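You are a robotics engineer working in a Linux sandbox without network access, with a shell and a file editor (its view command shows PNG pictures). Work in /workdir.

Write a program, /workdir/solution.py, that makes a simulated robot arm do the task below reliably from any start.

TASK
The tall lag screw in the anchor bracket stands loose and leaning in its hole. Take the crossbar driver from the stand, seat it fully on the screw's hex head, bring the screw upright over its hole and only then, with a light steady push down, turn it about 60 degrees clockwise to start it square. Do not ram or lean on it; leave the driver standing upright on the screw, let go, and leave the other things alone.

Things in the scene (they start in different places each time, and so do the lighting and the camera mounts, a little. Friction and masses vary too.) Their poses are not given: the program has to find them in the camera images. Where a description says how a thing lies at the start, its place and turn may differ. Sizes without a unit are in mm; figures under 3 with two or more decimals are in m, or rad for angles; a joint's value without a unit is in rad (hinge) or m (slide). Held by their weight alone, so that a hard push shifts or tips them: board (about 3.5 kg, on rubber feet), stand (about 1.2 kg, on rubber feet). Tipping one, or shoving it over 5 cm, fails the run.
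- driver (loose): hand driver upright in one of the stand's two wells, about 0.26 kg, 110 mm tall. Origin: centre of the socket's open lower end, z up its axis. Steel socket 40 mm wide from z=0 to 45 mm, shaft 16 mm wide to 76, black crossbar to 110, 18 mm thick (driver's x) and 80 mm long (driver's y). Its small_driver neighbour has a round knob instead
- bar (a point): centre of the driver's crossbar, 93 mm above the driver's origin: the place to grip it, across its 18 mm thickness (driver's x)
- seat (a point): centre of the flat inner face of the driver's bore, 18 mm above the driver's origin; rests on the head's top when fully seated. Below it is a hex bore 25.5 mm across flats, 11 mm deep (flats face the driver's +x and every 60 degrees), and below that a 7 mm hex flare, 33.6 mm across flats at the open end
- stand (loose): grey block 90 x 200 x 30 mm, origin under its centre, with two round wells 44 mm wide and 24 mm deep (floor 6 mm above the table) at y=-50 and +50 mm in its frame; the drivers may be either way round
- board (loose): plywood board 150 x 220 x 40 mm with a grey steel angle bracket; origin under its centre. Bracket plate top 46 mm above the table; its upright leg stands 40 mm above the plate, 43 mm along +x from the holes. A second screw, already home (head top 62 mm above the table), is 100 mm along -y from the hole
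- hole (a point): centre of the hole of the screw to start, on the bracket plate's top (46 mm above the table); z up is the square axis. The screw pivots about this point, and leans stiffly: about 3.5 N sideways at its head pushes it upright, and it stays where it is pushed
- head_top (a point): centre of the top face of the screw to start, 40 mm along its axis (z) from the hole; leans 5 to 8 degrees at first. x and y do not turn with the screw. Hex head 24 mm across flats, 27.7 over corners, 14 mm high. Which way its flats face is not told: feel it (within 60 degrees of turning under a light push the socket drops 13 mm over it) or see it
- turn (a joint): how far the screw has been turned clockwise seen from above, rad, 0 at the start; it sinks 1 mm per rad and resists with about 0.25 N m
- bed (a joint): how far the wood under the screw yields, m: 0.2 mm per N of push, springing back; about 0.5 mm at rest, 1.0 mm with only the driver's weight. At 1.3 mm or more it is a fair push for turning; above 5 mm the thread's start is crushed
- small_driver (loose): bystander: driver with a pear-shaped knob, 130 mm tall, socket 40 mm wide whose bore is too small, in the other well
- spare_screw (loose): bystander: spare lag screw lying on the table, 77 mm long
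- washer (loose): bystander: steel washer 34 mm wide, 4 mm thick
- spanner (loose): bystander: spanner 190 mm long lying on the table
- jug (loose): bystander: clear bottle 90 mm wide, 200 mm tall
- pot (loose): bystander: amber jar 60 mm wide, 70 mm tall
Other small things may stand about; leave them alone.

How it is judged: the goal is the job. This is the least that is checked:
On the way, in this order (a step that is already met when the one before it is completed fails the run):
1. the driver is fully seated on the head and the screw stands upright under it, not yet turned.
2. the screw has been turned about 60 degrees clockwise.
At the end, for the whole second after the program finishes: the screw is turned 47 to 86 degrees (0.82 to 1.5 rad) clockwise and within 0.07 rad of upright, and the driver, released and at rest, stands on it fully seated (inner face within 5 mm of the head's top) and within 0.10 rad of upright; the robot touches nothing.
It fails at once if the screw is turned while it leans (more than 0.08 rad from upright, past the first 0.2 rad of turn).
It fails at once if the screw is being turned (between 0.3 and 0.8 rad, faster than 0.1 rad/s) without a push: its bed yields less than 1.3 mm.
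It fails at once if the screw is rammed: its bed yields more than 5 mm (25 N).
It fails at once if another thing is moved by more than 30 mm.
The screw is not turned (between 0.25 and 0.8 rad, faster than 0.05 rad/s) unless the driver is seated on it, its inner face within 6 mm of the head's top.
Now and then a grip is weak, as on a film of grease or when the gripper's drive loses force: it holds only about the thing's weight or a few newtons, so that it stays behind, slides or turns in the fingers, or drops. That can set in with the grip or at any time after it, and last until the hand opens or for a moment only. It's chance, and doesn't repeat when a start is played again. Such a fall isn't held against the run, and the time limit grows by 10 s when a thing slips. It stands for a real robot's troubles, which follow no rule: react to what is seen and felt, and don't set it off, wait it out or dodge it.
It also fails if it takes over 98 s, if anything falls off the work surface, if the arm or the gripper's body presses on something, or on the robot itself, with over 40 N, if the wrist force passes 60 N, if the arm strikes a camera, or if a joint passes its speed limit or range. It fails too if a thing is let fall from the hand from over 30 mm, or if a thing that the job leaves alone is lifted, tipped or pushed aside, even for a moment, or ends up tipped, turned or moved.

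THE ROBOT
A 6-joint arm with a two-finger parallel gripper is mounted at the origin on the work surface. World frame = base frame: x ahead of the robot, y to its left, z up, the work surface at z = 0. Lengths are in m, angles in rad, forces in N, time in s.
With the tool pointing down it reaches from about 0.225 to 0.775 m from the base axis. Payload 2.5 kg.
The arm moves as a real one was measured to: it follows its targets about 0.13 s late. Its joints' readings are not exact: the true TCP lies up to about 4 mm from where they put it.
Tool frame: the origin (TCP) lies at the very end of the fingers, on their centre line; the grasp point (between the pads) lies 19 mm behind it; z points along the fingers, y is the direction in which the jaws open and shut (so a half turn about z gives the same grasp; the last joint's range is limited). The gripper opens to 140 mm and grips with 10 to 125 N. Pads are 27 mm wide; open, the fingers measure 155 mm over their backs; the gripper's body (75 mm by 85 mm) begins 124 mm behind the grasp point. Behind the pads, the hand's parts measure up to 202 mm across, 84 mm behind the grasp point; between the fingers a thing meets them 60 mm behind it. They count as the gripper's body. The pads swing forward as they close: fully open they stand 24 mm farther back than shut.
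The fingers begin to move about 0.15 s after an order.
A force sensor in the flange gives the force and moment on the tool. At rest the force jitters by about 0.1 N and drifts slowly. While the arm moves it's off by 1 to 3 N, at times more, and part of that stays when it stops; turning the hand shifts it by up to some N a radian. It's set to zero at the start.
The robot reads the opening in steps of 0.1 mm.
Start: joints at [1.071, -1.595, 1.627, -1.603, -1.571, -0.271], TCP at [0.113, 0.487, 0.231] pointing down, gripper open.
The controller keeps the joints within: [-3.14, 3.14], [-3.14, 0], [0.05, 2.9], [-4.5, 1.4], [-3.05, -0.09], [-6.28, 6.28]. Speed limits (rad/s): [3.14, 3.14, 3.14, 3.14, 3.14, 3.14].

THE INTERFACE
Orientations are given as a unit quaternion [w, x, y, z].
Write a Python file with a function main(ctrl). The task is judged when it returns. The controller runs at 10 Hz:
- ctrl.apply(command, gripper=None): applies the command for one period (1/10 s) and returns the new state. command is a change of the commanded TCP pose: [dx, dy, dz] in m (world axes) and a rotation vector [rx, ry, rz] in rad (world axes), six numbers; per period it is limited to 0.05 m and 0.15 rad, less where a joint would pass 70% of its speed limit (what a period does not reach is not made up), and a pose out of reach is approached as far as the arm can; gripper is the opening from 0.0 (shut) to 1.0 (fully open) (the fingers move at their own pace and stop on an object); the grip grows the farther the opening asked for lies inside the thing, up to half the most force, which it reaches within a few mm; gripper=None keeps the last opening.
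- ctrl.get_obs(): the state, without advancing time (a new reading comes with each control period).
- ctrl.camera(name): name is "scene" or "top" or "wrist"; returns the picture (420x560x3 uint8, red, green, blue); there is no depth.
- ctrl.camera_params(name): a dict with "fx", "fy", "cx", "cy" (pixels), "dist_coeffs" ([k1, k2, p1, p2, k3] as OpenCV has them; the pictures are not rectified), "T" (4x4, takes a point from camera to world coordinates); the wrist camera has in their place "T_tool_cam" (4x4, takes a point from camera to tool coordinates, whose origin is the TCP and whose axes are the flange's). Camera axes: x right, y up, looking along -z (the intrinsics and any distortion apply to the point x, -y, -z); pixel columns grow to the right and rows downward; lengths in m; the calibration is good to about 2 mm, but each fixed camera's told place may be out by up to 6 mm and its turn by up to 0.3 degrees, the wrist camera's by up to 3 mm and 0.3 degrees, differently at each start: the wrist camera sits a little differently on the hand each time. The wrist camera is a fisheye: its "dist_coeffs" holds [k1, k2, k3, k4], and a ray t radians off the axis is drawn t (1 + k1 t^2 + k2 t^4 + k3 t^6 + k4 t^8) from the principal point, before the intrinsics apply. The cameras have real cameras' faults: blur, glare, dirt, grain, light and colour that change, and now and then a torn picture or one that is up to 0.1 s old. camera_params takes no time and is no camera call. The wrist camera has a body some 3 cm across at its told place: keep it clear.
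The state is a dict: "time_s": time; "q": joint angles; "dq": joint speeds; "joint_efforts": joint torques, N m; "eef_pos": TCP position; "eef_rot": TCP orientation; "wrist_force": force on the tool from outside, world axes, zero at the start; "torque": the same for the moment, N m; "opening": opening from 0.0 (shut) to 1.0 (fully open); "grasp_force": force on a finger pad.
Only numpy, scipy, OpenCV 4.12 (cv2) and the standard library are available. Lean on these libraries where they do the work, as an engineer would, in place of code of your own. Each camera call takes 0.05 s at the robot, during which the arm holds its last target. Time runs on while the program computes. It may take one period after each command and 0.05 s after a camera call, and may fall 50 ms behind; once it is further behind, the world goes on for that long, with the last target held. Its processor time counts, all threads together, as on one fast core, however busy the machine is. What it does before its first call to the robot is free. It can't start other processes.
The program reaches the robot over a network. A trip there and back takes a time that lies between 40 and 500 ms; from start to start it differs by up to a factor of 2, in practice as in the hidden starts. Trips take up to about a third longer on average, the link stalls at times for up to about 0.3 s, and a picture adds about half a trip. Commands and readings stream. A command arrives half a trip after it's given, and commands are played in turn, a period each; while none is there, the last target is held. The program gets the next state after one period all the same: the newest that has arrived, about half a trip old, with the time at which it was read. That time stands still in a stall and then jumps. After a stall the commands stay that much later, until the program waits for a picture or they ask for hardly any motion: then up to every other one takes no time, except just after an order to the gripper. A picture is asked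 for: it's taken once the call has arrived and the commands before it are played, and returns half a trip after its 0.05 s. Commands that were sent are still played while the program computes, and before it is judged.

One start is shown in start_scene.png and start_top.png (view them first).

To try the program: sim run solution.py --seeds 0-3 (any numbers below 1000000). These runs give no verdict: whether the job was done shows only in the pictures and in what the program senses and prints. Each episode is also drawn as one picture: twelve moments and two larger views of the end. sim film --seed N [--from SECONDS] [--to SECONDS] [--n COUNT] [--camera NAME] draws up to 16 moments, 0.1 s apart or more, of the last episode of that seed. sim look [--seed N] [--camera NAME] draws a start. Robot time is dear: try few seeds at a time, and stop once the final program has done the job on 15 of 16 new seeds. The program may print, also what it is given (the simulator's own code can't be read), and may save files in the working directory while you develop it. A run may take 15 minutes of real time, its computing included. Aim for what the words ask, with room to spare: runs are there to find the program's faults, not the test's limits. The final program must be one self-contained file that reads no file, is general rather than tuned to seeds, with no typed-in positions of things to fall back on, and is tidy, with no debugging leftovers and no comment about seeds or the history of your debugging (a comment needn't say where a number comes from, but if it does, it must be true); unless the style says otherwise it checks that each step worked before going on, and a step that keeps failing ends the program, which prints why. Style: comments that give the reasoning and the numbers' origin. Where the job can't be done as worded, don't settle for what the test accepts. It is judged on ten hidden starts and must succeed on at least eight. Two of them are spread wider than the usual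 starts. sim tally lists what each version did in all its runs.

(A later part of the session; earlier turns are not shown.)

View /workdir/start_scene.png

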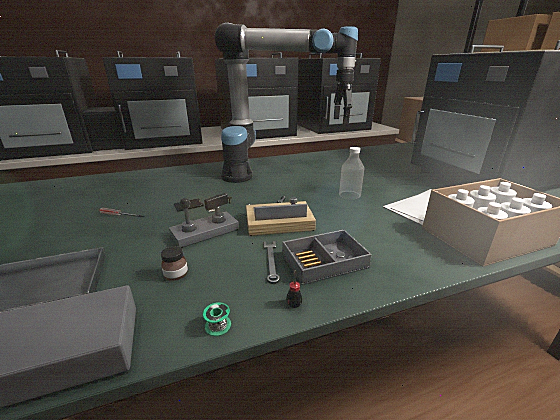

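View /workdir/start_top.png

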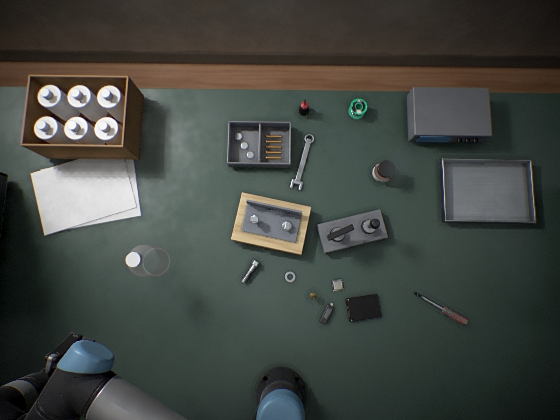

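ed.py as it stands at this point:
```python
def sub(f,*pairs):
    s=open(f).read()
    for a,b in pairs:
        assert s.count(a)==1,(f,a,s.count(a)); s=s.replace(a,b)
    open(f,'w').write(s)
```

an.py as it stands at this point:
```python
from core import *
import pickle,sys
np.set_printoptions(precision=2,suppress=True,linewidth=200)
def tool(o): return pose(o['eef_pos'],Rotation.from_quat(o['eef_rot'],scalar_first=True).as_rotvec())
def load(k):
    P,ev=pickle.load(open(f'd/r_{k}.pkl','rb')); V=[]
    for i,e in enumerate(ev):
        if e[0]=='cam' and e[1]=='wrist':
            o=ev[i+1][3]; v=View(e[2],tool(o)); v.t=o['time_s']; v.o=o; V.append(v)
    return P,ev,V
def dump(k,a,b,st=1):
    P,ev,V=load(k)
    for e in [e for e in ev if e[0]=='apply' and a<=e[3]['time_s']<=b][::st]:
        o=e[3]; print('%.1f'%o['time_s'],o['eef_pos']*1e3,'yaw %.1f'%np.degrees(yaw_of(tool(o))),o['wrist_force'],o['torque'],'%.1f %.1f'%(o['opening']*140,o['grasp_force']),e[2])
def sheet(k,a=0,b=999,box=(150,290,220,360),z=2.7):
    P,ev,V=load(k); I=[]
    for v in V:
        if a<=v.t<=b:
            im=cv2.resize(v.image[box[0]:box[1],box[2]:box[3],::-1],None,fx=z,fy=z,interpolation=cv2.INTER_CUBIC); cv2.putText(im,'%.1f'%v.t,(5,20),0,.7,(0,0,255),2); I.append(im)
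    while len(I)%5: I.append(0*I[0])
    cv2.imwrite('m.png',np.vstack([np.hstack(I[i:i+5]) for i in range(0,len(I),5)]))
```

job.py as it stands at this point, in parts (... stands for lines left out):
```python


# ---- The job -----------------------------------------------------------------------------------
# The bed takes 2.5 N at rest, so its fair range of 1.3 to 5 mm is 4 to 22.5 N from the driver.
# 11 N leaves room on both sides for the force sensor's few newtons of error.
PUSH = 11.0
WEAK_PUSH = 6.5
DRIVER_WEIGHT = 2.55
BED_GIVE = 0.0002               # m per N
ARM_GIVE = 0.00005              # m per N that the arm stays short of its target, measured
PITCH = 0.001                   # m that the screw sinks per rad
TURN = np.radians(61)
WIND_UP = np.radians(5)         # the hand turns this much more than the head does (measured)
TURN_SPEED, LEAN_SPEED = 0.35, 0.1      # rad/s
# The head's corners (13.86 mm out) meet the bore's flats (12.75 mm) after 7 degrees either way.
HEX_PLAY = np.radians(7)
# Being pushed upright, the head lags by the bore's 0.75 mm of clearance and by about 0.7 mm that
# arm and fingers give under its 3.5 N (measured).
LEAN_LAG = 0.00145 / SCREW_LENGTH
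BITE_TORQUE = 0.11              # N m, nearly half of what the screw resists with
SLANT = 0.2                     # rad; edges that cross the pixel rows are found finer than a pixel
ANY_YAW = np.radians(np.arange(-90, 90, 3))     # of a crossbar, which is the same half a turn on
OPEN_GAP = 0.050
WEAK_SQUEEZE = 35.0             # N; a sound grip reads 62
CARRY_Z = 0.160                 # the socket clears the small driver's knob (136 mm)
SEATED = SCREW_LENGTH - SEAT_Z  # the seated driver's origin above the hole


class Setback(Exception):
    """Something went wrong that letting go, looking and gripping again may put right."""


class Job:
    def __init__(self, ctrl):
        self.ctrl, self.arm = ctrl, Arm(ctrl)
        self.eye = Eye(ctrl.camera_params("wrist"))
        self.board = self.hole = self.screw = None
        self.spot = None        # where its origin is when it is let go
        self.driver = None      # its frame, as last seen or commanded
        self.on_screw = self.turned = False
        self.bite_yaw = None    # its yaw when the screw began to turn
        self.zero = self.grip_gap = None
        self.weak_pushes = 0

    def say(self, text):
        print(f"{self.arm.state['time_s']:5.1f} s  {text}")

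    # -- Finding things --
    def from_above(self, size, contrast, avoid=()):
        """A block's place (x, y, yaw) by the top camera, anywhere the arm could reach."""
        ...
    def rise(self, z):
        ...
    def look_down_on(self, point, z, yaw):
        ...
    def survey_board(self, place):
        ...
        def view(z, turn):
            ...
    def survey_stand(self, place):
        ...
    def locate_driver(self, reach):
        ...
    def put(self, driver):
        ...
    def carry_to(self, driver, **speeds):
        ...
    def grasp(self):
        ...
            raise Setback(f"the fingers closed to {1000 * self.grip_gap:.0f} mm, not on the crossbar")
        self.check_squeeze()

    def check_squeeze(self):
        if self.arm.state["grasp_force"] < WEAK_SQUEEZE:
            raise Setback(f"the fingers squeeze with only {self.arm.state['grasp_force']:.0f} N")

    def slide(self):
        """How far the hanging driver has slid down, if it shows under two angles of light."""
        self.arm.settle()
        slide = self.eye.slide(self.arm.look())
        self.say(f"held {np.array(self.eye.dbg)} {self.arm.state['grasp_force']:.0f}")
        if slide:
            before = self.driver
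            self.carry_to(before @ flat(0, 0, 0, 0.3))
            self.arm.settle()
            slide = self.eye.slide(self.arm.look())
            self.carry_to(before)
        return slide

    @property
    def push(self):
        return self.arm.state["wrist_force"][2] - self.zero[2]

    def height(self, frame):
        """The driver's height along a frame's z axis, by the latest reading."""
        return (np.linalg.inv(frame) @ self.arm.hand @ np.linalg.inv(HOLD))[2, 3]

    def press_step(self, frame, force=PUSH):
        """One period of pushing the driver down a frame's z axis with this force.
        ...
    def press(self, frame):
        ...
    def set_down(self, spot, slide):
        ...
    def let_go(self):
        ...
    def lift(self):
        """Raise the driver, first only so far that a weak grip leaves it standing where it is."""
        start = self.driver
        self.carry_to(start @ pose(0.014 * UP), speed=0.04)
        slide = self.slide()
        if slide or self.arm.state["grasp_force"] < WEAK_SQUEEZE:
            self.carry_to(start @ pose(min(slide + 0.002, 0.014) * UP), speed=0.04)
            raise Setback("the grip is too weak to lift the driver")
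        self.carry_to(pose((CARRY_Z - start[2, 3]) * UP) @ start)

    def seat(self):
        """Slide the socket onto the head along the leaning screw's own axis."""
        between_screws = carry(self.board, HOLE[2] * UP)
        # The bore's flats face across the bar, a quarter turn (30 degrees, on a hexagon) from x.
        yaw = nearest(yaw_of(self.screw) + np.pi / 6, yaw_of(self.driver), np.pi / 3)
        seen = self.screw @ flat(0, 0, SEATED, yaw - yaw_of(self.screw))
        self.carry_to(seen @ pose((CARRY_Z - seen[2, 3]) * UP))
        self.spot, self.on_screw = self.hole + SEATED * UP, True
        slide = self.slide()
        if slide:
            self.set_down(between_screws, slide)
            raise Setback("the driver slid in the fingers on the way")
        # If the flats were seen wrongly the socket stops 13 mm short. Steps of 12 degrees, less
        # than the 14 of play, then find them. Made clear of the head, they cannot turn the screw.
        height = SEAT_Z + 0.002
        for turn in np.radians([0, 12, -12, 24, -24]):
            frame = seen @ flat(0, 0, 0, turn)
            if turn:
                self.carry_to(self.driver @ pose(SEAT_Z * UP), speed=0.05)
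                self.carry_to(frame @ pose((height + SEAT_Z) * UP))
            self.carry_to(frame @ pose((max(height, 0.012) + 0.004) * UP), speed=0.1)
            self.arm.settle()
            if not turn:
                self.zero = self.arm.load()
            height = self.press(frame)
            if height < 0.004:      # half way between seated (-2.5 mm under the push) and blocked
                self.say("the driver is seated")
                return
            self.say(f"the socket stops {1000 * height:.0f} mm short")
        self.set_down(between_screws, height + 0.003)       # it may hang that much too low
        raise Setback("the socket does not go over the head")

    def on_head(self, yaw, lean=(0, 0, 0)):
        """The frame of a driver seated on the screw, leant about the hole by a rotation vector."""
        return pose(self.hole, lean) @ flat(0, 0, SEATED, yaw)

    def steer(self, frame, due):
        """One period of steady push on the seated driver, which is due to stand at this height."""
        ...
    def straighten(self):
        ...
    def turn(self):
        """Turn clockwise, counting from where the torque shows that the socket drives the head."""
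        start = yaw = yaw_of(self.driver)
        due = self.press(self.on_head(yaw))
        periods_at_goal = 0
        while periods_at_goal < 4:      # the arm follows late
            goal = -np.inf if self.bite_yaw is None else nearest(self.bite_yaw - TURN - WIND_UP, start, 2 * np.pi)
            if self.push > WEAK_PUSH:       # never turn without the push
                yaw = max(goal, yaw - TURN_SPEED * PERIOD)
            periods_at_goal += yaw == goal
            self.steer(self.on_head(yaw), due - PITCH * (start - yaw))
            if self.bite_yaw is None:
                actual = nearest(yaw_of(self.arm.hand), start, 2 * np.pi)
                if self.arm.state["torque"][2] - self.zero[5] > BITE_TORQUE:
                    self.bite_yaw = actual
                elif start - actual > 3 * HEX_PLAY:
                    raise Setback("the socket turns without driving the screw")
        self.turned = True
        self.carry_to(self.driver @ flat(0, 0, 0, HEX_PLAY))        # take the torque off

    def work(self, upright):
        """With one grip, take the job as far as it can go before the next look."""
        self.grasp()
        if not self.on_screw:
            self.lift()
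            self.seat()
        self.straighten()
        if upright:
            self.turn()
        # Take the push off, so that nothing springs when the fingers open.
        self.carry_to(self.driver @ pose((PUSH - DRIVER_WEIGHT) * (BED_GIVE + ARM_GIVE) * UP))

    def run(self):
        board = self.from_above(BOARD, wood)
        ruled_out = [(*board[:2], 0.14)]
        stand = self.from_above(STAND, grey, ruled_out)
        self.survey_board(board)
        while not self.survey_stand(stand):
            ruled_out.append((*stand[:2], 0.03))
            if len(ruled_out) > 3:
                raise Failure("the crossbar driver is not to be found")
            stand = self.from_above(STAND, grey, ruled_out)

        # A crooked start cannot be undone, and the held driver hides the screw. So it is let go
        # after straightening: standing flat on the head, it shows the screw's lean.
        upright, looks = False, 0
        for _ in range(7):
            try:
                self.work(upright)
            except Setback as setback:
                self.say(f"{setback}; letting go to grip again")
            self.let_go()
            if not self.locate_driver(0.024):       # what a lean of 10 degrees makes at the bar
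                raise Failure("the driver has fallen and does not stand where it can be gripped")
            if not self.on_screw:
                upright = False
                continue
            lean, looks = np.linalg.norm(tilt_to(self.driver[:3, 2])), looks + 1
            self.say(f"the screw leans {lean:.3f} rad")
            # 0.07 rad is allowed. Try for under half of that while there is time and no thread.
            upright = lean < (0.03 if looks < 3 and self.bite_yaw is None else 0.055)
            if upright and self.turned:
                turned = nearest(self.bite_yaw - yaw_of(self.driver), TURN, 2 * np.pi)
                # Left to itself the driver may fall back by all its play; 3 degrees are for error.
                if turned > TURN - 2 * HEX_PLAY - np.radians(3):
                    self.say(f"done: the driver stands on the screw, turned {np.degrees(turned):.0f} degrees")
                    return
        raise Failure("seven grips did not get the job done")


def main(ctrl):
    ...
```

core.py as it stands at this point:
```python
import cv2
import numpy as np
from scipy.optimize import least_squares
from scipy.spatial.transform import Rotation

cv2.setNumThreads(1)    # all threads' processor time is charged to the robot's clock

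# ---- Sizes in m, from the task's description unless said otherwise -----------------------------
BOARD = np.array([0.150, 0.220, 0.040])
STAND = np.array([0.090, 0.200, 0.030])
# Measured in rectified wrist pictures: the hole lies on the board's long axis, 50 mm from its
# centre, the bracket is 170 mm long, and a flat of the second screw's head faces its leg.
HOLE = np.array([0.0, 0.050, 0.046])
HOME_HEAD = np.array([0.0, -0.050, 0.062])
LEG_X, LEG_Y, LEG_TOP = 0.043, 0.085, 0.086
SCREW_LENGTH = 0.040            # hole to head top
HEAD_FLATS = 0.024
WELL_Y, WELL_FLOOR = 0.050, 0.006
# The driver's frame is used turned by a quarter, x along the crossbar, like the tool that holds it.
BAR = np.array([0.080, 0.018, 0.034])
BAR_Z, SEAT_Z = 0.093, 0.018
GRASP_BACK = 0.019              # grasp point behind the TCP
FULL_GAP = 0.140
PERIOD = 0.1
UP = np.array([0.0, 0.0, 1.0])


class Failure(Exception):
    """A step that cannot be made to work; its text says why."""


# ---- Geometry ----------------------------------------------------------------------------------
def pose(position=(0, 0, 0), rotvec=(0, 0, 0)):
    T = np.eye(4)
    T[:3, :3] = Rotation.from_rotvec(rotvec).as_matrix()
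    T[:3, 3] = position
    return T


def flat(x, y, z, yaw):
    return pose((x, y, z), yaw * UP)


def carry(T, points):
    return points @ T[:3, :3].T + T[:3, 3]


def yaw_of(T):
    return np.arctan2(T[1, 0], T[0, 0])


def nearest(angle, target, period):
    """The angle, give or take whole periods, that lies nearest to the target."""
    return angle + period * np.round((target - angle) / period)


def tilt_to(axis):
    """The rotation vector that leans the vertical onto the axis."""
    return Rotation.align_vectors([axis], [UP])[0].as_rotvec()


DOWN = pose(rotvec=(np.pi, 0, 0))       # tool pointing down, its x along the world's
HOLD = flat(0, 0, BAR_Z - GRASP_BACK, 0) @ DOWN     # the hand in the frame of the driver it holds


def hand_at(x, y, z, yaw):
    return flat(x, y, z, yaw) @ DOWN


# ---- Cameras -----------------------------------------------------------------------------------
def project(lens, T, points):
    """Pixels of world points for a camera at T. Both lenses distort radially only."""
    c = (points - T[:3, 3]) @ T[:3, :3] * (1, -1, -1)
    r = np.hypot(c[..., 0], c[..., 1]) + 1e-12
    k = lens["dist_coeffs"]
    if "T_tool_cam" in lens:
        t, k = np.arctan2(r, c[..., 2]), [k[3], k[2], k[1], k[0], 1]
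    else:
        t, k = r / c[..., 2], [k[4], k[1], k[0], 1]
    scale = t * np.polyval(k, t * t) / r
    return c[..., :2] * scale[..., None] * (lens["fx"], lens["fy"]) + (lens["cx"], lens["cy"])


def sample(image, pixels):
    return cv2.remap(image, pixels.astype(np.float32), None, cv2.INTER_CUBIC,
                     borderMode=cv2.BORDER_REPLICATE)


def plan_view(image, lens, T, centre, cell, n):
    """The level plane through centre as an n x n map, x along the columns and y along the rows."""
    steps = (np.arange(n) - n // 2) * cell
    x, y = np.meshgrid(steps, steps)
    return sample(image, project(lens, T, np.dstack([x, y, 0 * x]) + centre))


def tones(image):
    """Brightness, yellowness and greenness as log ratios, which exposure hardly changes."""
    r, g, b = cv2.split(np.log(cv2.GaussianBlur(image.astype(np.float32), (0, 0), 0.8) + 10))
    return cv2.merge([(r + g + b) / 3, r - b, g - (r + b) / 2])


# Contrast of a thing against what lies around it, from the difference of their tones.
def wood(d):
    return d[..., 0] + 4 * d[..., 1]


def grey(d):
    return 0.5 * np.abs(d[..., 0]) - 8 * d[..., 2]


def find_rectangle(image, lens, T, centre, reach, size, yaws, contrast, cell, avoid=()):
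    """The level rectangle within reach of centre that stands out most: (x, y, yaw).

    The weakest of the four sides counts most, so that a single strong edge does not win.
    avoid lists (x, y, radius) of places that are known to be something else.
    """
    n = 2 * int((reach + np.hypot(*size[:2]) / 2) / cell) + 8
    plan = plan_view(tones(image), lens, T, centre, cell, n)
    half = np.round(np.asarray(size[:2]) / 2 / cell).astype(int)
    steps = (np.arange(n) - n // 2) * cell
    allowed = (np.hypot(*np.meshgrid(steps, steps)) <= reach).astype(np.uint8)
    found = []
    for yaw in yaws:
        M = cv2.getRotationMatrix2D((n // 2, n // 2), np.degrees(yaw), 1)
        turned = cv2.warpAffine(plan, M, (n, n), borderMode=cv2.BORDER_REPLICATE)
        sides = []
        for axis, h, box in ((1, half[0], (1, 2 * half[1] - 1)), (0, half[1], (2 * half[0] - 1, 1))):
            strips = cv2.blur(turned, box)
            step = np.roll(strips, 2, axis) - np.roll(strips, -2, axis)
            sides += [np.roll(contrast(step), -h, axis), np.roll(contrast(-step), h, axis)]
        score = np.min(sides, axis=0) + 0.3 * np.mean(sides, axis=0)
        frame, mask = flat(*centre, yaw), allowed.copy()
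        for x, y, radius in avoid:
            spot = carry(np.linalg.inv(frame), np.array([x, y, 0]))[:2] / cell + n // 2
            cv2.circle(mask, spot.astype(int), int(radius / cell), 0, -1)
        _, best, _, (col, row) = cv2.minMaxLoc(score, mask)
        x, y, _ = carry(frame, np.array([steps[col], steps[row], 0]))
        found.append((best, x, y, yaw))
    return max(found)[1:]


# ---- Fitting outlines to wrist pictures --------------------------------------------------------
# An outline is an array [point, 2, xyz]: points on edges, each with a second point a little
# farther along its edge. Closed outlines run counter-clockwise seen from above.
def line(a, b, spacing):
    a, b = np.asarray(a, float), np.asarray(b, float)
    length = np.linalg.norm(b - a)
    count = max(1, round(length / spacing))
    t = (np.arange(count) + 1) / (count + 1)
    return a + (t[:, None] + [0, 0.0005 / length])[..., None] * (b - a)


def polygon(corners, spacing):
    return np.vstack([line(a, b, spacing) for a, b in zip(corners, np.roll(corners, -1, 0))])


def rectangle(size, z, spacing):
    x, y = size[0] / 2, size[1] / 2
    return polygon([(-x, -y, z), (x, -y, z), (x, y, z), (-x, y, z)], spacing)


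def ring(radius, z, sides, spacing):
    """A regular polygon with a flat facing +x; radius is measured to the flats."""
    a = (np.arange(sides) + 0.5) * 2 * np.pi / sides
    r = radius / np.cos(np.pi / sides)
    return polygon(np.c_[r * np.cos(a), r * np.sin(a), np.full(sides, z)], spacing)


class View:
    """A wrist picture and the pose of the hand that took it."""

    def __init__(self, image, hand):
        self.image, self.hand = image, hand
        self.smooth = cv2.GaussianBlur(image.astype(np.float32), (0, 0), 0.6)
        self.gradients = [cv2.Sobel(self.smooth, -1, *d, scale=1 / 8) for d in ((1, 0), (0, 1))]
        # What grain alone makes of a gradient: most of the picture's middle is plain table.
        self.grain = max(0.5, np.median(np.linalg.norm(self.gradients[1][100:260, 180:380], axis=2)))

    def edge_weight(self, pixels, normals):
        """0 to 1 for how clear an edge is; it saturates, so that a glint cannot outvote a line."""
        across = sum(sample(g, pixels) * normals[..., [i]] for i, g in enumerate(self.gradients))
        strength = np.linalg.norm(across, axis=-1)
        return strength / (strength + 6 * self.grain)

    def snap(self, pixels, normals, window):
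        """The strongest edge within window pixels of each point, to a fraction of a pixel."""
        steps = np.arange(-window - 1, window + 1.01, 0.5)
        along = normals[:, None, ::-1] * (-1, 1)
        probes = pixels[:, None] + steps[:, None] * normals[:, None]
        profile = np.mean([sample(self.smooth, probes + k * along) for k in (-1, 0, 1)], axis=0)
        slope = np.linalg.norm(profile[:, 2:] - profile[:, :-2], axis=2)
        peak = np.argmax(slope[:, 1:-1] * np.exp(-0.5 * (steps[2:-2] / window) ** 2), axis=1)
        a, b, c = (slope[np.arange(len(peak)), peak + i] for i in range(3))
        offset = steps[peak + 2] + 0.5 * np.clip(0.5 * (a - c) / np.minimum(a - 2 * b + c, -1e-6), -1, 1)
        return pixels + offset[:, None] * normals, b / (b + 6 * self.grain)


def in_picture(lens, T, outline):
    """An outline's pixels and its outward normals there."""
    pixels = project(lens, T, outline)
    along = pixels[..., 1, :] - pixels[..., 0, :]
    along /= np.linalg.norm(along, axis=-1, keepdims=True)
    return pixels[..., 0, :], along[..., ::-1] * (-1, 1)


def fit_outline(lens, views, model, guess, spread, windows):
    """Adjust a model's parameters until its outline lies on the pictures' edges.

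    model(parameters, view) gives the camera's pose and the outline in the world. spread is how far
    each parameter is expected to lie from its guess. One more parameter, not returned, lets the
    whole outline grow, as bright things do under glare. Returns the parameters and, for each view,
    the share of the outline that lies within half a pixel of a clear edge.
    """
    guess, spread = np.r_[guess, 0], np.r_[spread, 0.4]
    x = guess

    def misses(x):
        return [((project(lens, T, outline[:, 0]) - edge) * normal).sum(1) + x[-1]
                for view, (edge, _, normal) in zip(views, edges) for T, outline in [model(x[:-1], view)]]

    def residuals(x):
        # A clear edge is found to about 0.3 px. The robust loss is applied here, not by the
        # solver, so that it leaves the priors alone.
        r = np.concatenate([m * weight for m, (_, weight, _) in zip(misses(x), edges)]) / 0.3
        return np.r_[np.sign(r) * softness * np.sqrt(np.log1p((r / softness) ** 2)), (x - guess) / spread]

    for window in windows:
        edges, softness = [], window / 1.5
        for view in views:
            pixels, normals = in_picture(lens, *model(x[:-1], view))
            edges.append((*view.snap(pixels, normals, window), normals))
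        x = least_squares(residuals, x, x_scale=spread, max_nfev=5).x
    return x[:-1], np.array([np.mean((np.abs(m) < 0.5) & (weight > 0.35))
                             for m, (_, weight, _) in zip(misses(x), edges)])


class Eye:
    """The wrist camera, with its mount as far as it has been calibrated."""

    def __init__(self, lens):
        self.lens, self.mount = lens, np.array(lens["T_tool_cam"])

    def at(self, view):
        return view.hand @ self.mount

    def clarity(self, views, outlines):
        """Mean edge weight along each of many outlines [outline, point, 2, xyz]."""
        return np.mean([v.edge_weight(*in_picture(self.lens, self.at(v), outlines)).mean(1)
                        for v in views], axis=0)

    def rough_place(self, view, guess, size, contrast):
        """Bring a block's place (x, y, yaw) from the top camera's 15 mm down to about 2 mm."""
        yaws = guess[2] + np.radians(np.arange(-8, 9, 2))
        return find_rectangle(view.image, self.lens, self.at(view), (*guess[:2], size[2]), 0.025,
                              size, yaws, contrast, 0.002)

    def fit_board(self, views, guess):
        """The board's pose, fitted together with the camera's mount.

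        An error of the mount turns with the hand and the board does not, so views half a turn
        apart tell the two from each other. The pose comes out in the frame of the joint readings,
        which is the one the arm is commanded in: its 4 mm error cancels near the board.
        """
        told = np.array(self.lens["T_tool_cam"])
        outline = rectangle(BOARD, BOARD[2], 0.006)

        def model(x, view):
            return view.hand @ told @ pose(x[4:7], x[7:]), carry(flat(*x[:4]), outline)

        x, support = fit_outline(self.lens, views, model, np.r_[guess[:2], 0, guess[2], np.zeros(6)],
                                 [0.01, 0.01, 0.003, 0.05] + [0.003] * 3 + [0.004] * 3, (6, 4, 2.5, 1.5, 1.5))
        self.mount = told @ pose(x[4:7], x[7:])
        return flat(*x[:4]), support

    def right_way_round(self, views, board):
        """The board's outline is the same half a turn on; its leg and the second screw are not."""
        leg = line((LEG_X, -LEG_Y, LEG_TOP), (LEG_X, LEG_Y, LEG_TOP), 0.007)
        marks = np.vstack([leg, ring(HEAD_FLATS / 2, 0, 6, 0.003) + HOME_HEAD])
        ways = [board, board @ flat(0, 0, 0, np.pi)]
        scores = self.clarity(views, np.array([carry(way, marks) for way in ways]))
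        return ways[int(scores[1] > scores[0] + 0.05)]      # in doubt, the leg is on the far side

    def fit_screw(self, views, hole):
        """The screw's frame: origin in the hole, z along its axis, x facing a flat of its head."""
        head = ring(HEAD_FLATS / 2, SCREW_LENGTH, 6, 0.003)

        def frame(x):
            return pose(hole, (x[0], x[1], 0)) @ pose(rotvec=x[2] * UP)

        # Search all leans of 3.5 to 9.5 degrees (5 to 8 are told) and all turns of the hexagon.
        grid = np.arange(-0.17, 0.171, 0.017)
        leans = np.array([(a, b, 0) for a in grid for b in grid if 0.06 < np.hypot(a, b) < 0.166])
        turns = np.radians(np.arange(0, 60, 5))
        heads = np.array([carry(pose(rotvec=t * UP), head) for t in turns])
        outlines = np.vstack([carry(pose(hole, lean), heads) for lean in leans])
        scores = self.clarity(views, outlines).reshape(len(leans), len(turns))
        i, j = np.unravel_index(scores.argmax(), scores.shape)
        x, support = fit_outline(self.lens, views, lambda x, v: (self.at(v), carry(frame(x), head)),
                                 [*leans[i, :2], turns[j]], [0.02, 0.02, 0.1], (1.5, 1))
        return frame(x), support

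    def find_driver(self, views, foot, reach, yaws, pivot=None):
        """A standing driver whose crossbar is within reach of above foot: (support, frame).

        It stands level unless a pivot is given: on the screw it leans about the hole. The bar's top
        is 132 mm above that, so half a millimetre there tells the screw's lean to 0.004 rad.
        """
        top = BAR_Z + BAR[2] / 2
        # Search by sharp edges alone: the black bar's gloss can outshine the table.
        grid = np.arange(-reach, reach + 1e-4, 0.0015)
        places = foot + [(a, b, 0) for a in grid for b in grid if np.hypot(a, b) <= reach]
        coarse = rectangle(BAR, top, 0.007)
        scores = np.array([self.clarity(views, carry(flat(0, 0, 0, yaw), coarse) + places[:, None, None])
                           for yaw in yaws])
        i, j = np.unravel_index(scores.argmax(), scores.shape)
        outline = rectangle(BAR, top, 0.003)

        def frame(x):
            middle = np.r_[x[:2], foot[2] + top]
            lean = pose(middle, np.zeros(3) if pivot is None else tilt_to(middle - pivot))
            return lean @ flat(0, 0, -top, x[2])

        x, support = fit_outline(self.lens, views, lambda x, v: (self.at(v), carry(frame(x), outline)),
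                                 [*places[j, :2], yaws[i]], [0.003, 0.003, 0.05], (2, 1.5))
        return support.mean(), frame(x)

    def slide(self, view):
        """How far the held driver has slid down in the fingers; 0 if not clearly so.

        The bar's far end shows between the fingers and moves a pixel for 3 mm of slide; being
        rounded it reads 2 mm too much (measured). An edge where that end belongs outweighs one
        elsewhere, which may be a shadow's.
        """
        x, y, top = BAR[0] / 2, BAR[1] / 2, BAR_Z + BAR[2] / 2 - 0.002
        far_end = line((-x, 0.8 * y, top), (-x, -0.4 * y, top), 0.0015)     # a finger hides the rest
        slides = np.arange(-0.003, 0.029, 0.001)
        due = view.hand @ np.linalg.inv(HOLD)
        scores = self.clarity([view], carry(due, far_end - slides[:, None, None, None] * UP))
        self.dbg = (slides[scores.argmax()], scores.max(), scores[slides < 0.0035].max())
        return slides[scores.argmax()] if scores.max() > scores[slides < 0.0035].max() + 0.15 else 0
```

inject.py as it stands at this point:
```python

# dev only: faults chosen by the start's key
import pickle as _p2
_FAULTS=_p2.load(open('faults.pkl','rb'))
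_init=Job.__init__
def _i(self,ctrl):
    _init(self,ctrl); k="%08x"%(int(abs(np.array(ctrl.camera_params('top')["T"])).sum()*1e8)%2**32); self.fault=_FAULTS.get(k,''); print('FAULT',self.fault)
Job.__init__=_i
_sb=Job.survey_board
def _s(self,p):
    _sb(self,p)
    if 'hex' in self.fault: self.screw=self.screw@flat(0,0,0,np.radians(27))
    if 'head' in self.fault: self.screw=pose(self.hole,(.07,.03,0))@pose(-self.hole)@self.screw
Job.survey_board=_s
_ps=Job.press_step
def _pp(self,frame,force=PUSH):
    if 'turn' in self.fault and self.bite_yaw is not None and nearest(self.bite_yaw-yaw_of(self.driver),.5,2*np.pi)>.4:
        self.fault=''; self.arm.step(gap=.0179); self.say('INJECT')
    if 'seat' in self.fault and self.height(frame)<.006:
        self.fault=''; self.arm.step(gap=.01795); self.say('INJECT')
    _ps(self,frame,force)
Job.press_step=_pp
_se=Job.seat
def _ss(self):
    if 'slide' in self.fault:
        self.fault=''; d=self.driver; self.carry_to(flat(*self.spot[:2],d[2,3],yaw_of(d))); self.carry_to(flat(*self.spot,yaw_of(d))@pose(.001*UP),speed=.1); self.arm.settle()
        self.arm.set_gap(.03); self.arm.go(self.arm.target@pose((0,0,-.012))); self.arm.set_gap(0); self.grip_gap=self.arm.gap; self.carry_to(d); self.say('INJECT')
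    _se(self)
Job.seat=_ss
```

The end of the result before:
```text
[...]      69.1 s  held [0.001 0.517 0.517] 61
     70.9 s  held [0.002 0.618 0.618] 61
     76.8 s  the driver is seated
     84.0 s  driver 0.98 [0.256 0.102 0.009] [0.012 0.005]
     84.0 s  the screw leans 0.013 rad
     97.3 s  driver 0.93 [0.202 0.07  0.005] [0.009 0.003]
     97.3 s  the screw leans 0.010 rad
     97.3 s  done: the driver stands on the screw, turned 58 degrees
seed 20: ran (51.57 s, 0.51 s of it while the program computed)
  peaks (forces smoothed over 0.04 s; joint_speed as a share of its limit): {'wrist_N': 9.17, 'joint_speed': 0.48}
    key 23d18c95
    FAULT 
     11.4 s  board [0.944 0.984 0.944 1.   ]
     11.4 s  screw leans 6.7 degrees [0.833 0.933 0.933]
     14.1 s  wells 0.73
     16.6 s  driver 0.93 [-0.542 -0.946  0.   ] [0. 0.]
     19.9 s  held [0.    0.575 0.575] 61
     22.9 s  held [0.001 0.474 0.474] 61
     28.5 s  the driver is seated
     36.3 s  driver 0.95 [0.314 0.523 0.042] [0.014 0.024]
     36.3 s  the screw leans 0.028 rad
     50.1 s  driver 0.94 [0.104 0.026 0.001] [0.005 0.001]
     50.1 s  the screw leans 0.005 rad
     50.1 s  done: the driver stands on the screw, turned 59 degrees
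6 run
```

```bash
cd /workdir; python3 - <<'E'
from ed import sub
s=open('job.py').read()
a=s.index("        slide = self.slide()\n        if slide:\n            self.set_down"); b=s.index("    def on_head")
s=s[:a]+'''        self.carry_to(seen @ pose((SEAT_Z + 0.006 + self.slide()) * UP), speed=0.1)
        self.arm.settle()
        self.zero = self.arm.load()
        if self.press(seen) > SEATED_BELOW and not self.rock_in(seen):
            # It may have turned in the fingers, and may hang as much too low as it stopped short.
            self.set_down(between_screws, self.height(seen) + 0.003)
            raise Setback("the socket does not go over the head")
        self.say("the driver is seated")

    def rock_in(self, frame):
        """Rock a socket that stopped short to and fro under a light push; whether it is on the head.

        Rocking finds the flats and lets the flare centre the head. A swing ends as soon as the
        head resists, before the screw turns. Resistance both ways with the hexagon's play between
        means that it was on the head all along, and has slid down in the fingers.
        """
        self.say("the socket stops short: feeling for the flats")
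        turn, stops = 0, []
        for limit in np.radians([14, -14, 36, -36]):
            stops.append(None)
            for _ in range(100):
                if self.push > LIGHT_PUSH / 2:      # hold still while it is dropping in
                    turn += np.clip(limit - turn, -ROCK_SPEED * PERIOD, ROCK_SPEED * PERIOD)
                self.press_step(frame @ flat(0, 0, 0, turn), LIGHT_PUSH)
                if self.height(frame) < SEATED_BELOW:
                    return True
                if -np.sign(limit) * self.torque > 1.4 * BITE_TORQUE:
                    stops[-1] = nearest(yaw_of(self.arm.hand) - yaw_of(frame), 0, 2 * np.pi)
                    break
                if abs(limit - turn) < 1e-6:
                    break
            if len(stops) > 1 and None not in stops[-2:] and 1.5 < np.ptp(stops[-2:]) / HEX_PLAY < 3.5:
                self.press(frame @ flat(0, 0, 0, np.mean(stops[-2:])))
                return True
        return False

'''+s[b:]
a=s.index("    def slide(self):"); b=s.index("    @property\n    def push")
s=s[:a]+'''    def slide(self):
        """How far the hanging driver is seen to have slid down."""
        self.arm.settle()
        return self.eye.slide(self.arm.look())

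'''+s[b:]
open('job.py','w').write(s)
sub('job.py',
("    def height(self, frame):",'''    @property
    def torque(self):
        """About the driver's axis; positive while it drives the screw clockwise."""
        return (self.arm.state["torque"] - self.zero[3:]) @ self.driver[:3, 2]

    def height(self, frame):'''),
('self.arm.state["torque"][2] - self.zero[5] > BITE_TORQUE','self.torque > BITE_TORQUE'),
("WEAK_PUSH = 6.5\n","WEAK_PUSH = 6.5                 # under this the turning waits\nLIGHT_PUSH = 7.0                # for feeling: its friction in the flare cannot turn the screw\n"),
("TURN_SPEED, LEAN_SPEED = 0.35, 0.1 ","TURN_SPEED, ROCK_SPEED, LEAN_SPEED = 0.35, 0.2, 0.1 "),
("# the seated driver's origin above the hole\n","# the seated driver's origin above the hole\nSEATED_BELOW = 0.002            # under the push it stands at -2.5 mm seated, 9 mm blocked (measured)\nTIME_LIMIT = 98.0\n"),
('''        slide = self.slide()
        if slide or self.arm.state["grasp_force"] < WEAK_SQUEEZE:
''','''        # A shadow that looks like a slide would do so every time: believe it once only.
        slide = 0 if self.slid_before else self.slide()
        self.slid_before |= bool(slide)
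        if slide or self.arm.state["grasp_force"] < WEAK_SQUEEZE:
'''),
("self.on_screw = self.turned = False","self.on_screw = self.turned = self.slid_before = False"),
("        if upright:\n            self.turn()","        if upright or self.time_left < 26:      # a look, a new grip and the turn take some 20 s\n            self.turn()"),
("            self.let_go()\n            if not self.locate","            self.let_go()\n            if self.turned and self.time_left < 8:\n                self.say(\"the screw is turned, and there is no time left for a last look\")\n                return\n            if not self.locate"),
("    def say(self, text):",'''    @property
    def time_left(self):
        return TIME_LIMIT - self.arm.state["time_s"]

    def say(self, text):'''),
)
sub('core.py',("        self.dbg = (slides[scores.argmax()], scores.max(), scores[slides < 0.0035].max())\n",""))
E
python3 -c "
import pickle; pickle.dump({'239d217a':'hex','23fb69c4':'head','2383752c':'hex head','23818e26':'slide'},open('faults.pkl','wb'))"
cat core.py arm.py job.py inject.py rec.py > dev.py; sim run dev.py --seeds 15,16,17,19 | grep -v -e drawn -e printed -e ' board' -e wells -e ' driver 0'
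```

```text
seed 15: ran (60.4 s, 0.47 s of it while the program computed)
  peaks (forces smoothed over 0.04 s; joint_speed as a share of its limit): {'wrist_N': 9.48, 'joint_speed': 0.45}
    key 239d217a
    FAULT hex
     11.9 s  screw leans 6.9 degrees [0.8   0.9   0.767]
     28.3 s  the socket stops short: feeling for the flats
     37.4 s  the driver is seated
     45.6 s  the screw leans 0.022 rad
     59.0 s  the screw leans 0.015 rad
     59.0 s  done: the driver stands on the screw, turned 59 degrees
seed 16: ran (60.75 s, 0.46 s of it while the program computed)
  peaks (forces smoothed over 0.04 s; joint_speed as a share of its limit): {'wrist_N': 9.87, 'joint_speed': 0.44}
    key 23fb69c4
    FAULT head
     11.3 s  screw leans 6.4 degrees [0.9   0.733 0.5  ]
     27.2 s  the socket stops short: feeling for the flats
     29.9 s  the driver is seated
     37.6 s  the screw leans 0.018 rad
     41.2 s  the fingers squeeze with only 27 N; letting go to grip again
     45.5 s  the screw leans 0.019 rad
     59.3 s  the screw leans 0.019 rad
     59.3 s  done: the driver stands on the screw, turned 58 degrees
seed 17: ran (59.88 s, 0.45 s of it while the program computed)
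  peaks (forces smoothed over 0.04 s; joint_speed as a share of its limit): {'wrist_N': 10.59, 'joint_speed': 0.46}
    key 2383752c
    FAULT hex head
     11.2 s  screw leans 7.4 degrees [0.667 0.833 0.933]
     27.9 s  the socket stops short: feeling for the flats
     37.0 s  the driver is seated
     45.0 s  the screw leans 0.006 rad
     58.4 s  the screw leans 0.001 rad
     58.4 s  done: the driver stands on the screw, turned 59 degrees
seed 19: ran (73.59 s, 0.42 s of it while the program computed)
  peaks (forces smoothed over 0.04 s; joint_speed as a share of its limit): {'wrist_N': 9.85, 'joint_speed': 0.47}
    key 23818e26
    FAULT slide
     11.4 s  screw leans 5.2 degrees [0.6   0.833 0.7  ]
     21.4 s  the fingers squeeze with only 32 N; letting go to grip again
     34.5 s  INJECT
     42.7 s  the socket stops short: feeling for the flats
     49.1 s  the driver is seated
     58.0 s  the screw leans 0.015 rad
     72.2 s  the screw leans 0.011 rad
     72.2 s  done: the driver stands on the screw, turned 58 degrees
4 run
```

```bash
cd /workdir; python3 -c "
from an import *
dump('23fb69c4',39.2,42); print(); dump('23818e26',20.4,22); print(); dump('23818e26',42.5,49.5,2); print(); dump('239d217a',28,38,3)"
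```

```text
39.3 [490.21 235.21 143.09] yaw -82.3 [-1.98  5.43  0.37] [ 0.22  0.05 -0.11] 50.0 0.0 None
39.4 [490.24 235.23 142.99] yaw -82.3 [-2.07  5.62  0.44] [ 0.24  0.06 -0.1 ] 50.0 0.0 None
39.5 [490.26 235.21 143.  ] yaw -82.3 [-1.93  5.4   0.4 ] [ 0.22  0.05 -0.1 ] 50.0 0.0 None
39.6 [490.23 235.21 142.98] yaw -82.3 [-1.91  5.71  0.32] [ 0.24  0.05 -0.11] 50.0 0.0 None
39.7 [490.25 235.2  142.94] yaw -82.3 [-1.8   5.54  0.42] [ 0.22  0.05 -0.11] 50.0 0.0 0.0
39.8 [490.27 235.21 143.01] yaw -82.3 [-1.84  5.49  0.58] [ 0.21  0.06 -0.1 ] 50.0 0.0 None
39.9 [490.24 235.21 142.96] yaw -82.3 [-1.97  5.63  0.38] [ 0.22  0.05 -0.11] 47.7 0.0 None
39.9 [490.26 235.2  142.98] yaw -82.3 [-1.86  5.62  0.26] [ 0.22  0.04 -0.1 ] 42.1 0.0 None
40.1 [490.26 235.17 142.99] yaw -82.3 [-1.61  5.33  1.51] [ 0.18  0.13 -0.12] 16.2 62.0 None
40.2 [490.29 235.19 143.05] yaw -82.3 [-1.72  5.56  1.55] [ 0.17  0.13 -0.1 ] 16.2 62.0 None
40.3 [490.29 235.2  143.03] yaw -82.3 [-1.98  5.59  1.65] [ 0.2   0.12 -0.12] 16.2 62.0 None
40.4 [490.27 235.22 143.02] yaw -82.3 [-1.74  5.55  1.72] [ 0.19  0.13 -0.1 ] 16.2 62.0 None
40.5 [490.31 235.2  143.01] yaw -82.3 [-1.56  5.46  1.87] [ 0.16  0.16 -0.11] 16.2 62.0 None
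40.6 [490.35 235.24 142.2 ] yaw -82.3 [-1.4   5.4   4.63] [ 0.12  0.36 -0.11] 16.2 62.4 None
40.7 [490.42 235.23 141.71] yaw -82.3 [-1.68  5.5   6.8 ] [ 0.09  0.5  -0.12] 16.2 62.6 None
40.8 [490.44 235.29 141.65] yaw -82.3 [-2.26  5.05  7.37] [ 0.05  0.59 -0.11] 16.2 62.7 None
40.9 [490.47 235.27 141.53] yaw -82.3 [-1.83  4.97  7.62] [ 0.05  0.61 -0.12] 16.2 62.7 None
41.0 [490.49 235.3  141.44] yaw -82.3 [-2.15  4.83  7.99] [ 0.04  0.64 -0.11] 16.2 62.8 None
41.1 [490.52 235.3  141.45] yaw -82.3 [-2.14  4.98  7.91] [ 0.04  0.64 -0.09] 16.2 62.8 None
41.2 [490.48 235.29 141.34] yaw -82.3 [-1.48  5.01  2.4 ] [ 0.17  0.28 -0.1 ] 17.2 27.3 None
41.3 [490.26 235.27 140.92] yaw -82.3 [-2.17  5.58  1.81] [ 0.2   0.11 -0.1 ] 17.6 15.9 0.11938571428571428
41.4 [490.29 235.28 140.9 ] yaw -82.3 [-2.    5.33  1.67] [ 0.19  0.1  -0.09] 17.6 15.8 0.12474285714285713
41.5 [490.31 235.26 140.94] yaw -82.3 [-0.94  5.63 -1.26] [ 0.27 -0.15 -0.1 ] 16.1 68.4 0.1301
41.6 [490.31 235.22 140.87] yaw -82.3 [-1.87  5.44  1.74] [ 0.18  0.12 -0.09] 17.4 21.0 0.13545714285714286
41.7 [490.34 235.26 140.91] yaw -82.3 [-2.07  5.22  1.56] [ 0.19  0.12 -0.09] 17.9 6.5 0.1408142857142857
41.8 [490.2  235.25 140.76] yaw -82.3 [-1.71  5.6  -0.02] [ 0.21  0.03 -0.11] 18.7 0.0 0.35714285714285715
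41.9 [490.23 235.2  140.76] yaw -82.3 [-1.86  5.38  0.18] [ 0.2   0.04 -0.1 ] 19.5 0.0 None
42.0 [490.22 235.23 140.78] yaw -82.3 [-1.76  5.65  0.13] [ 0.2   0.05 -0.09] 22.0 0.0 None

20.4 [ 372.46 -230.95   80.37] yaw 50.6 [ 0.45  1.08 -0.62] [-0.01 -0.01 -0.  ] 50.0 0.0 None
20.5 [ 372.42 -230.92   80.32] yaw 50.6 [ 0.66  1.   -0.91] [ 0.   -0.02 -0.01] 50.0 0.0 0.0
20.6 [ 372.42 -230.96   80.34] yaw 50.6 [ 0.45  0.89 -0.67] [-0.01 -0.01 -0.02] 50.0 0.0 None
20.7 [ 372.43 -230.94   80.34] yaw 50.6 [ 0.58  0.9  -1.01] [-0.02 -0.03 -0.01] 45.9 0.0 None
20.8 [ 372.43 -230.99   80.36] yaw 50.6 [ 0.48  1.05 -0.95] [-0.02 -0.03  0.  ] 23.5 0.0 None
20.9 [ 372.55 -231.08   80.51] yaw 50.6 [0.65 1.12 2.41] [ 0.05  0.01 -0.  ] 16.2 61.8 None
21.0 [ 372.54 -231.07   80.52] yaw 50.6 [1.01 0.45 1.86] [-0.13 -0.15 -0.01] 16.2 61.7 None
21.1 [ 372.58 -231.11   80.53] yaw 50.6 [1.13 0.74 0.59] [-0.13 -0.18 -0.02] 16.8 44.7 None
21.2 [ 372.54 -231.06   80.43] yaw 50.6 [1.31 0.54 0.28] [-0.2  -0.23  0.  ] 17.1 31.7 None
21.3 [ 372.55 -231.07   80.46] yaw 50.6 [1.17 0.62 0.45] [-0.19 -0.23 -0.01] 17.1 31.5 None
21.4 [ 372.57 -231.06   80.48] yaw 50.6 [1.2  0.62 0.43] [-0.19 -0.22 -0.  ] 17.1 31.5 None
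21.5 [ 372.54 -231.07   80.45] yaw 50.6 [1.   0.65 0.39] [-0.19 -0.23  0.  ] 17.1 31.5 0.11857142857142856
21.6 [ 372.54 -231.06   80.45] yaw 50.6 [1.16 0.55 0.52] [-0.19 -0.22 -0.  ] 17.1 31.5 0.12392857142857143
21.7 [ 372.6  -231.1    80.49] yaw 50.6 [1.1  0.92 2.58] [ 0.05 -0.02  0.  ] 16.1 66.4 0.12928571428571428
21.8 [ 372.56 -231.03   80.46] yaw 50.6 [ 1.79  0.34 -1.  ] [-0.23 -0.25  0.02] 17.4 19.2 0.13464285714285715
21.9 [ 372.49 -231.     80.38] yaw 50.6 [ 1.5   0.28 -1.26] [-0.09 -0.08 -0.01] 18.0 0.9 0.13999999999999999

42.5 [459.24 300.01 152.78] yaw 42.2 [-2.27  0.64  8.49] [-0.2   1.18 -0.04] 15.4 62.9 None
42.7 [459.23 300.04 152.78] yaw 42.2 [-2.76  0.53  8.5 ] [-0.21  1.22 -0.03] 15.4 62.9 None
42.9 [459.2  300.   152.72] yaw 42.2 [-2.6   0.45  8.82] [-0.2   1.2  -0.03] 15.4 62.9 None
43.1 [459.17 300.03 153.41] yaw 43.6 [-0.81  0.69  5.36] [-0.07  0.86 -0.02] 15.4 62.7 None
43.3 [459.19 300.01 153.51] yaw 45.8 [-1.05  0.16  5.12] [-0.03  0.62 -0.03] 15.4 62.6 None
43.5 [459.22 300.   153.6 ] yaw 48.2 [-1.03  0.41  4.97] [-0.06  0.53 -0.02] 15.4 62.6 None
43.7 [459.19 300.02 153.61] yaw 50.5 [-1.28  0.15  4.54] [ 0.02  0.64 -0.01] 15.4 62.6 None
43.9 [459.12 300.04 153.62] yaw 52.7 [-2.2   1.02  4.88] [ 0.06  0.81 -0.03] 15.4 62.6 None
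44.1 [459.04 300.08 153.49] yaw 55.1 [-2.95  0.39  5.  ] [ 0.09  1.04 -0.05] 15.4 62.6 None
44.3 [459.04 300.05 153.54] yaw 55.6 [-1.6   1.22  5.17] [ 0.07  1.03 -0.02] 15.4 62.6 None
44.5 [459.05 300.06 153.54] yaw 53.7 [-1.36  0.64  4.74] [ 0.03  0.87 -0.01] 15.4 62.6 None
44.7 [459.11 300.04 153.6 ] yaw 51.5 [-1.12  0.94  5.13] [0.02 0.67 0.  ] 15.4 62.6 None
44.9 [459.24 300.01 153.65] yaw 49.2 [0.26 0.49 5.28] [ 0.    0.5  -0.02] 15.4 62.6 None
45.1 [459.23 300.   153.73] yaw 47.0 [-0.86 -0.15  4.37] [-0.02  0.38  0.03] 15.4 62.5 None
45.3 [459.16 299.98 153.71] yaw 44.6 [-0.81  1.08  4.56] [0.02 0.62 0.03] 15.4 62.5 None
45.5 [459.12 300.01 153.6 ] yaw 42.3 [-1.3   0.17  4.95] [0.05 0.83 0.04] 15.4 62.6 None
45.7 [459.05 300.04 153.58] yaw 40.1 [-1.99  0.37  4.28] [0.1  0.97 0.05] 15.4 62.6 None
45.9 [458.99 300.07 153.52] yaw 37.7 [-2.02  0.81  5.51] [0.09 1.06 0.14] 15.4 62.6 None
46.1 [459.01 300.06 153.45] yaw 35.6 [-1.76  0.54  4.82] [0.04 1.05 0.26] 15.4 62.6 None
46.3 [459.02 300.09 153.57] yaw 34.1 [-1.57  1.27  4.67] [0.07 1.05 0.24] 15.4 62.6 None
46.5 [459.01 300.07 153.48] yaw 35.7 [-2.3   0.48  4.48] [0.1  1.09 0.02] 15.4 62.6 None
46.7 [459.02 300.05 153.48] yaw 38.1 [-2.28  1.73  5.35] [ 0.08  1.06 -0.01] 15.4 62.6 None
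46.9 [459.08 300.08 153.51] yaw 40.3 [-2.15  0.59  4.16] [ 0.06  0.89 -0.01] 15.4 62.6 None
47.1 [459.14 300.04 153.55] yaw 42.7 [-1.34  0.35  4.57] [-0.02  0.71 -0.01] 15.4 62.6 None
47.3 [459.23 300.01 153.46] yaw 45.0 [-0.74  0.59  5.13] [-0.05  0.59 -0.04] 15.4 62.6 None
47.5 [459.24 300.   153.52] yaw 47.2 [-0.61  0.24  5.18] [-0.05  0.51 -0.03] 15.4 62.6 None
47.7 [459.15 300.02 153.55] yaw 49.5 [-0.88  0.93  4.98] [ 0.05  0.72 -0.03] 15.4 62.6 None
47.9 [459.12 300.04 153.6 ] yaw 51.8 [-1.55  0.47  5.29] [ 0.09  0.88 -0.02] 15.4 62.6 None
48.1 [459.03 300.04 153.55] yaw 54.1 [-2.09 -0.15  4.55] [ 0.1   1.02 -0.05] 15.4 62.6 None
48.3 [458.99 300.05 153.62] yaw 56.4 [-2.01  0.49  3.44] [ 0.1   1.01 -0.18] 15.4 62.6 None
48.5 [459.01 300.04 153.51] yaw 58.6 [-2.41  0.48  4.6 ] [ 0.09  1.06 -0.24] 15.4 62.6 None
48.7 [459.22 300.05 152.8 ] yaw 52.6 [-2.49  1.49  8.74] [-0.09  1.04 -0.02] 15.4 62.9 None
48.9 [459.32 300.04 152.81] yaw 51.2 [-1.68  0.47  7.73] [-0.11  0.98 -0.02] 15.4 62.9 None
49.1 [459.33 300.04 152.81] yaw 51.1 [-1.56  0.39  7.53] [-0.1   0.98 -0.01] 15.4 62.9 None
49.3 [459.37 300.06 152.73] yaw 51.1 [-1.59  0.33  8.1 ] [-0.13  1.01 -0.01] 15.4 62.9 None
49.5 [459.33 300.06 152.66] yaw 51.2 [-1.78  0.6   8.61] [-0.12  1.03 -0.02] 15.4 63.0 None

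28.1 [467.44 179.23 151.02] yaw -44.6 [-4.22 -1.69  9.6 ] [ 0.21  1.29 -0.1 ] 16.2 62.4 None
28.4 [467.49 179.26 151.  ] yaw -44.6 [-4.21 -1.69  9.67] [ 0.22  1.31 -0.1 ] 16.2 62.4 None
28.7 [467.31 179.27 151.72] yaw -42.6 [-3.67 -1.7   6.97] [ 0.32  1.05 -0.12] 16.2 62.1 None
29.0 [467.26 179.3  151.86] yaw -39.4 [-2.6  -2.32  4.52] [ 0.34  1.03 -0.11] 16.2 62.0 None
29.3 [467.28 179.25 151.71] yaw -35.7 [-2.9  -2.4   5.86] [ 0.33  1.01 -0.12] 16.2 62.1 None
29.6 [467.27 179.3  151.75] yaw -32.3 [-2.72 -1.58  5.39] [ 0.32  0.96 -0.1 ] 16.2 62.0 None
29.9 [467.27 179.26 151.69] yaw -31.5 [-2.02 -2.59  6.24] [ 0.32  0.94 -0.08] 16.2 62.0 None
30.2 [467.25 179.26 151.71] yaw -34.8 [-2.57 -2.04  6.16] [ 0.28  1.   -0.06] 16.2 62.1 None
30.5 [467.26 179.25 151.76] yaw -38.3 [-2.94 -2.31  5.5 ] [ 0.27  1.03 -0.04] 16.2 62.1 None
30.8 [467.28 179.27 151.75] yaw -41.7 [-2.87 -2.46  5.94] [ 0.28  1.07 -0.06] 16.2 62.1 None
31.1 [467.26 179.26 151.79] yaw -45.1 [-2.75 -1.36  5.77] [ 0.25  1.06 -0.03] 16.2 62.1 None
31.4 [467.22 179.27 151.81] yaw -48.6 [-2.16 -2.48  5.67] [ 0.28  1.04 -0.06] 16.2 62.0 None
31.7 [467.25 179.28 151.8 ] yaw -52.1 [-3.4  -2.38  5.4 ] [ 0.3   1.06 -0.08] 16.2 62.0 None
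32.0 [467.2  179.31 151.69] yaw -55.5 [-3.28 -2.44  5.62] [ 0.3   1.03 -0.09] 16.2 62.0 None
32.3 [467.19 179.26 151.58] yaw -58.2 [-2.59 -2.73  4.93] [ 0.28  1.05 -0.1 ] 16.2 61.9 None
32.6 [467.24 179.23 151.4 ] yaw -55.5 [-2.94 -1.94  5.99] [ 0.32  1.1  -0.15] 16.2 62.0 None
32.9 [467.33 179.25 151.46] yaw -52.1 [-3.56 -2.25  7.  ] [ 0.31  1.1  -0.14] 16.2 62.2 None
33.2 [467.26 179.31 151.62] yaw -48.6 [-3.19 -1.73  7.14] [ 0.32  1.05 -0.13] 16.2 62.1 None
33.5 [467.23 179.3  151.86] yaw -45.2 [-2.87 -1.39  6.43] [ 0.31  1.   -0.11] 16.2 62.0 None
33.8 [467.27 179.29 151.89] yaw -41.7 [-3.9  -2.27  4.91] [ 0.34  0.99 -0.13] 16.2 62.0 None
34.1 [467.25 179.29 151.74] yaw -38.3 [-2.76 -3.25  5.9 ] [ 0.34  1.02 -0.13] 16.2 62.1 None
34.3 [467.27 179.26 151.77] yaw -36.2 [-3.71 -1.99  6.67] [ 0.32  0.95 -0.1 ] 16.2 62.1 None
34.6 [467.24 179.29 151.84] yaw -33.2 [-2.43 -2.04  5.58] [ 0.32  0.95 -0.09] 16.2 62.0 None
35.0 [467.26 179.29 151.79] yaw -29.5 [-2.43 -1.66  5.42] [ 0.34  0.89 -0.08] 16.2 62.0 None
35.3 [467.24 179.29 151.53] yaw -26.1 [-3.11 -2.17  4.47] [ 0.38  0.86 -0.07] 16.2 61.9 None
35.6 [467.11 179.2  151.03] yaw -22.5 [ 0.16 -1.3  -0.42] [ 0.36  0.42 -0.04] 16.2 61.3 None
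35.9 [467.23 179.15 149.62] yaw -20.7 [ 0.24 -1.58 -0.73] [ 0.34  0.4  -0.04] 16.2 61.3 None
36.2 [467.42 179.1  148.24] yaw -20.6 [-0.57 -1.23 -0.63] [ 0.3   0.43 -0.01] 16.2 61.3 None
36.5 [467.59 179.01 147.11] yaw -20.7 [-0.98 -2.03 -0.08] [ 0.34  0.39 -0.03] 16.2 61.3 None
36.8 [467.64 179.   146.43] yaw -20.6 [-1.11 -2.19  0.52] [ 0.33  0.41 -0.01] 16.2 61.3 None
37.1 [467.81 178.96 145.15] yaw -20.6 [-0.53 -1.89  0.46] [ 0.32  0.43 -0.01] 16.2 61.3 None
37.4 [467.94 178.96 143.85] yaw -20.6 [-0.07 -1.8   0.46] [ 0.3   0.45 -0.01] 16.2 61.4 None
37.7 [468.17 178.85 142.04] yaw -20.7 [ 0.14 -2.33  0.57] [ 0.32  0.47 -0.03] 16.2 61.4 None
38.0 [468.56 178.82 140.5 ] yaw -20.7 [-1.62 -3.31  7.02] [ 0.2   0.98 -0.08] 16.2 62.1 None
```

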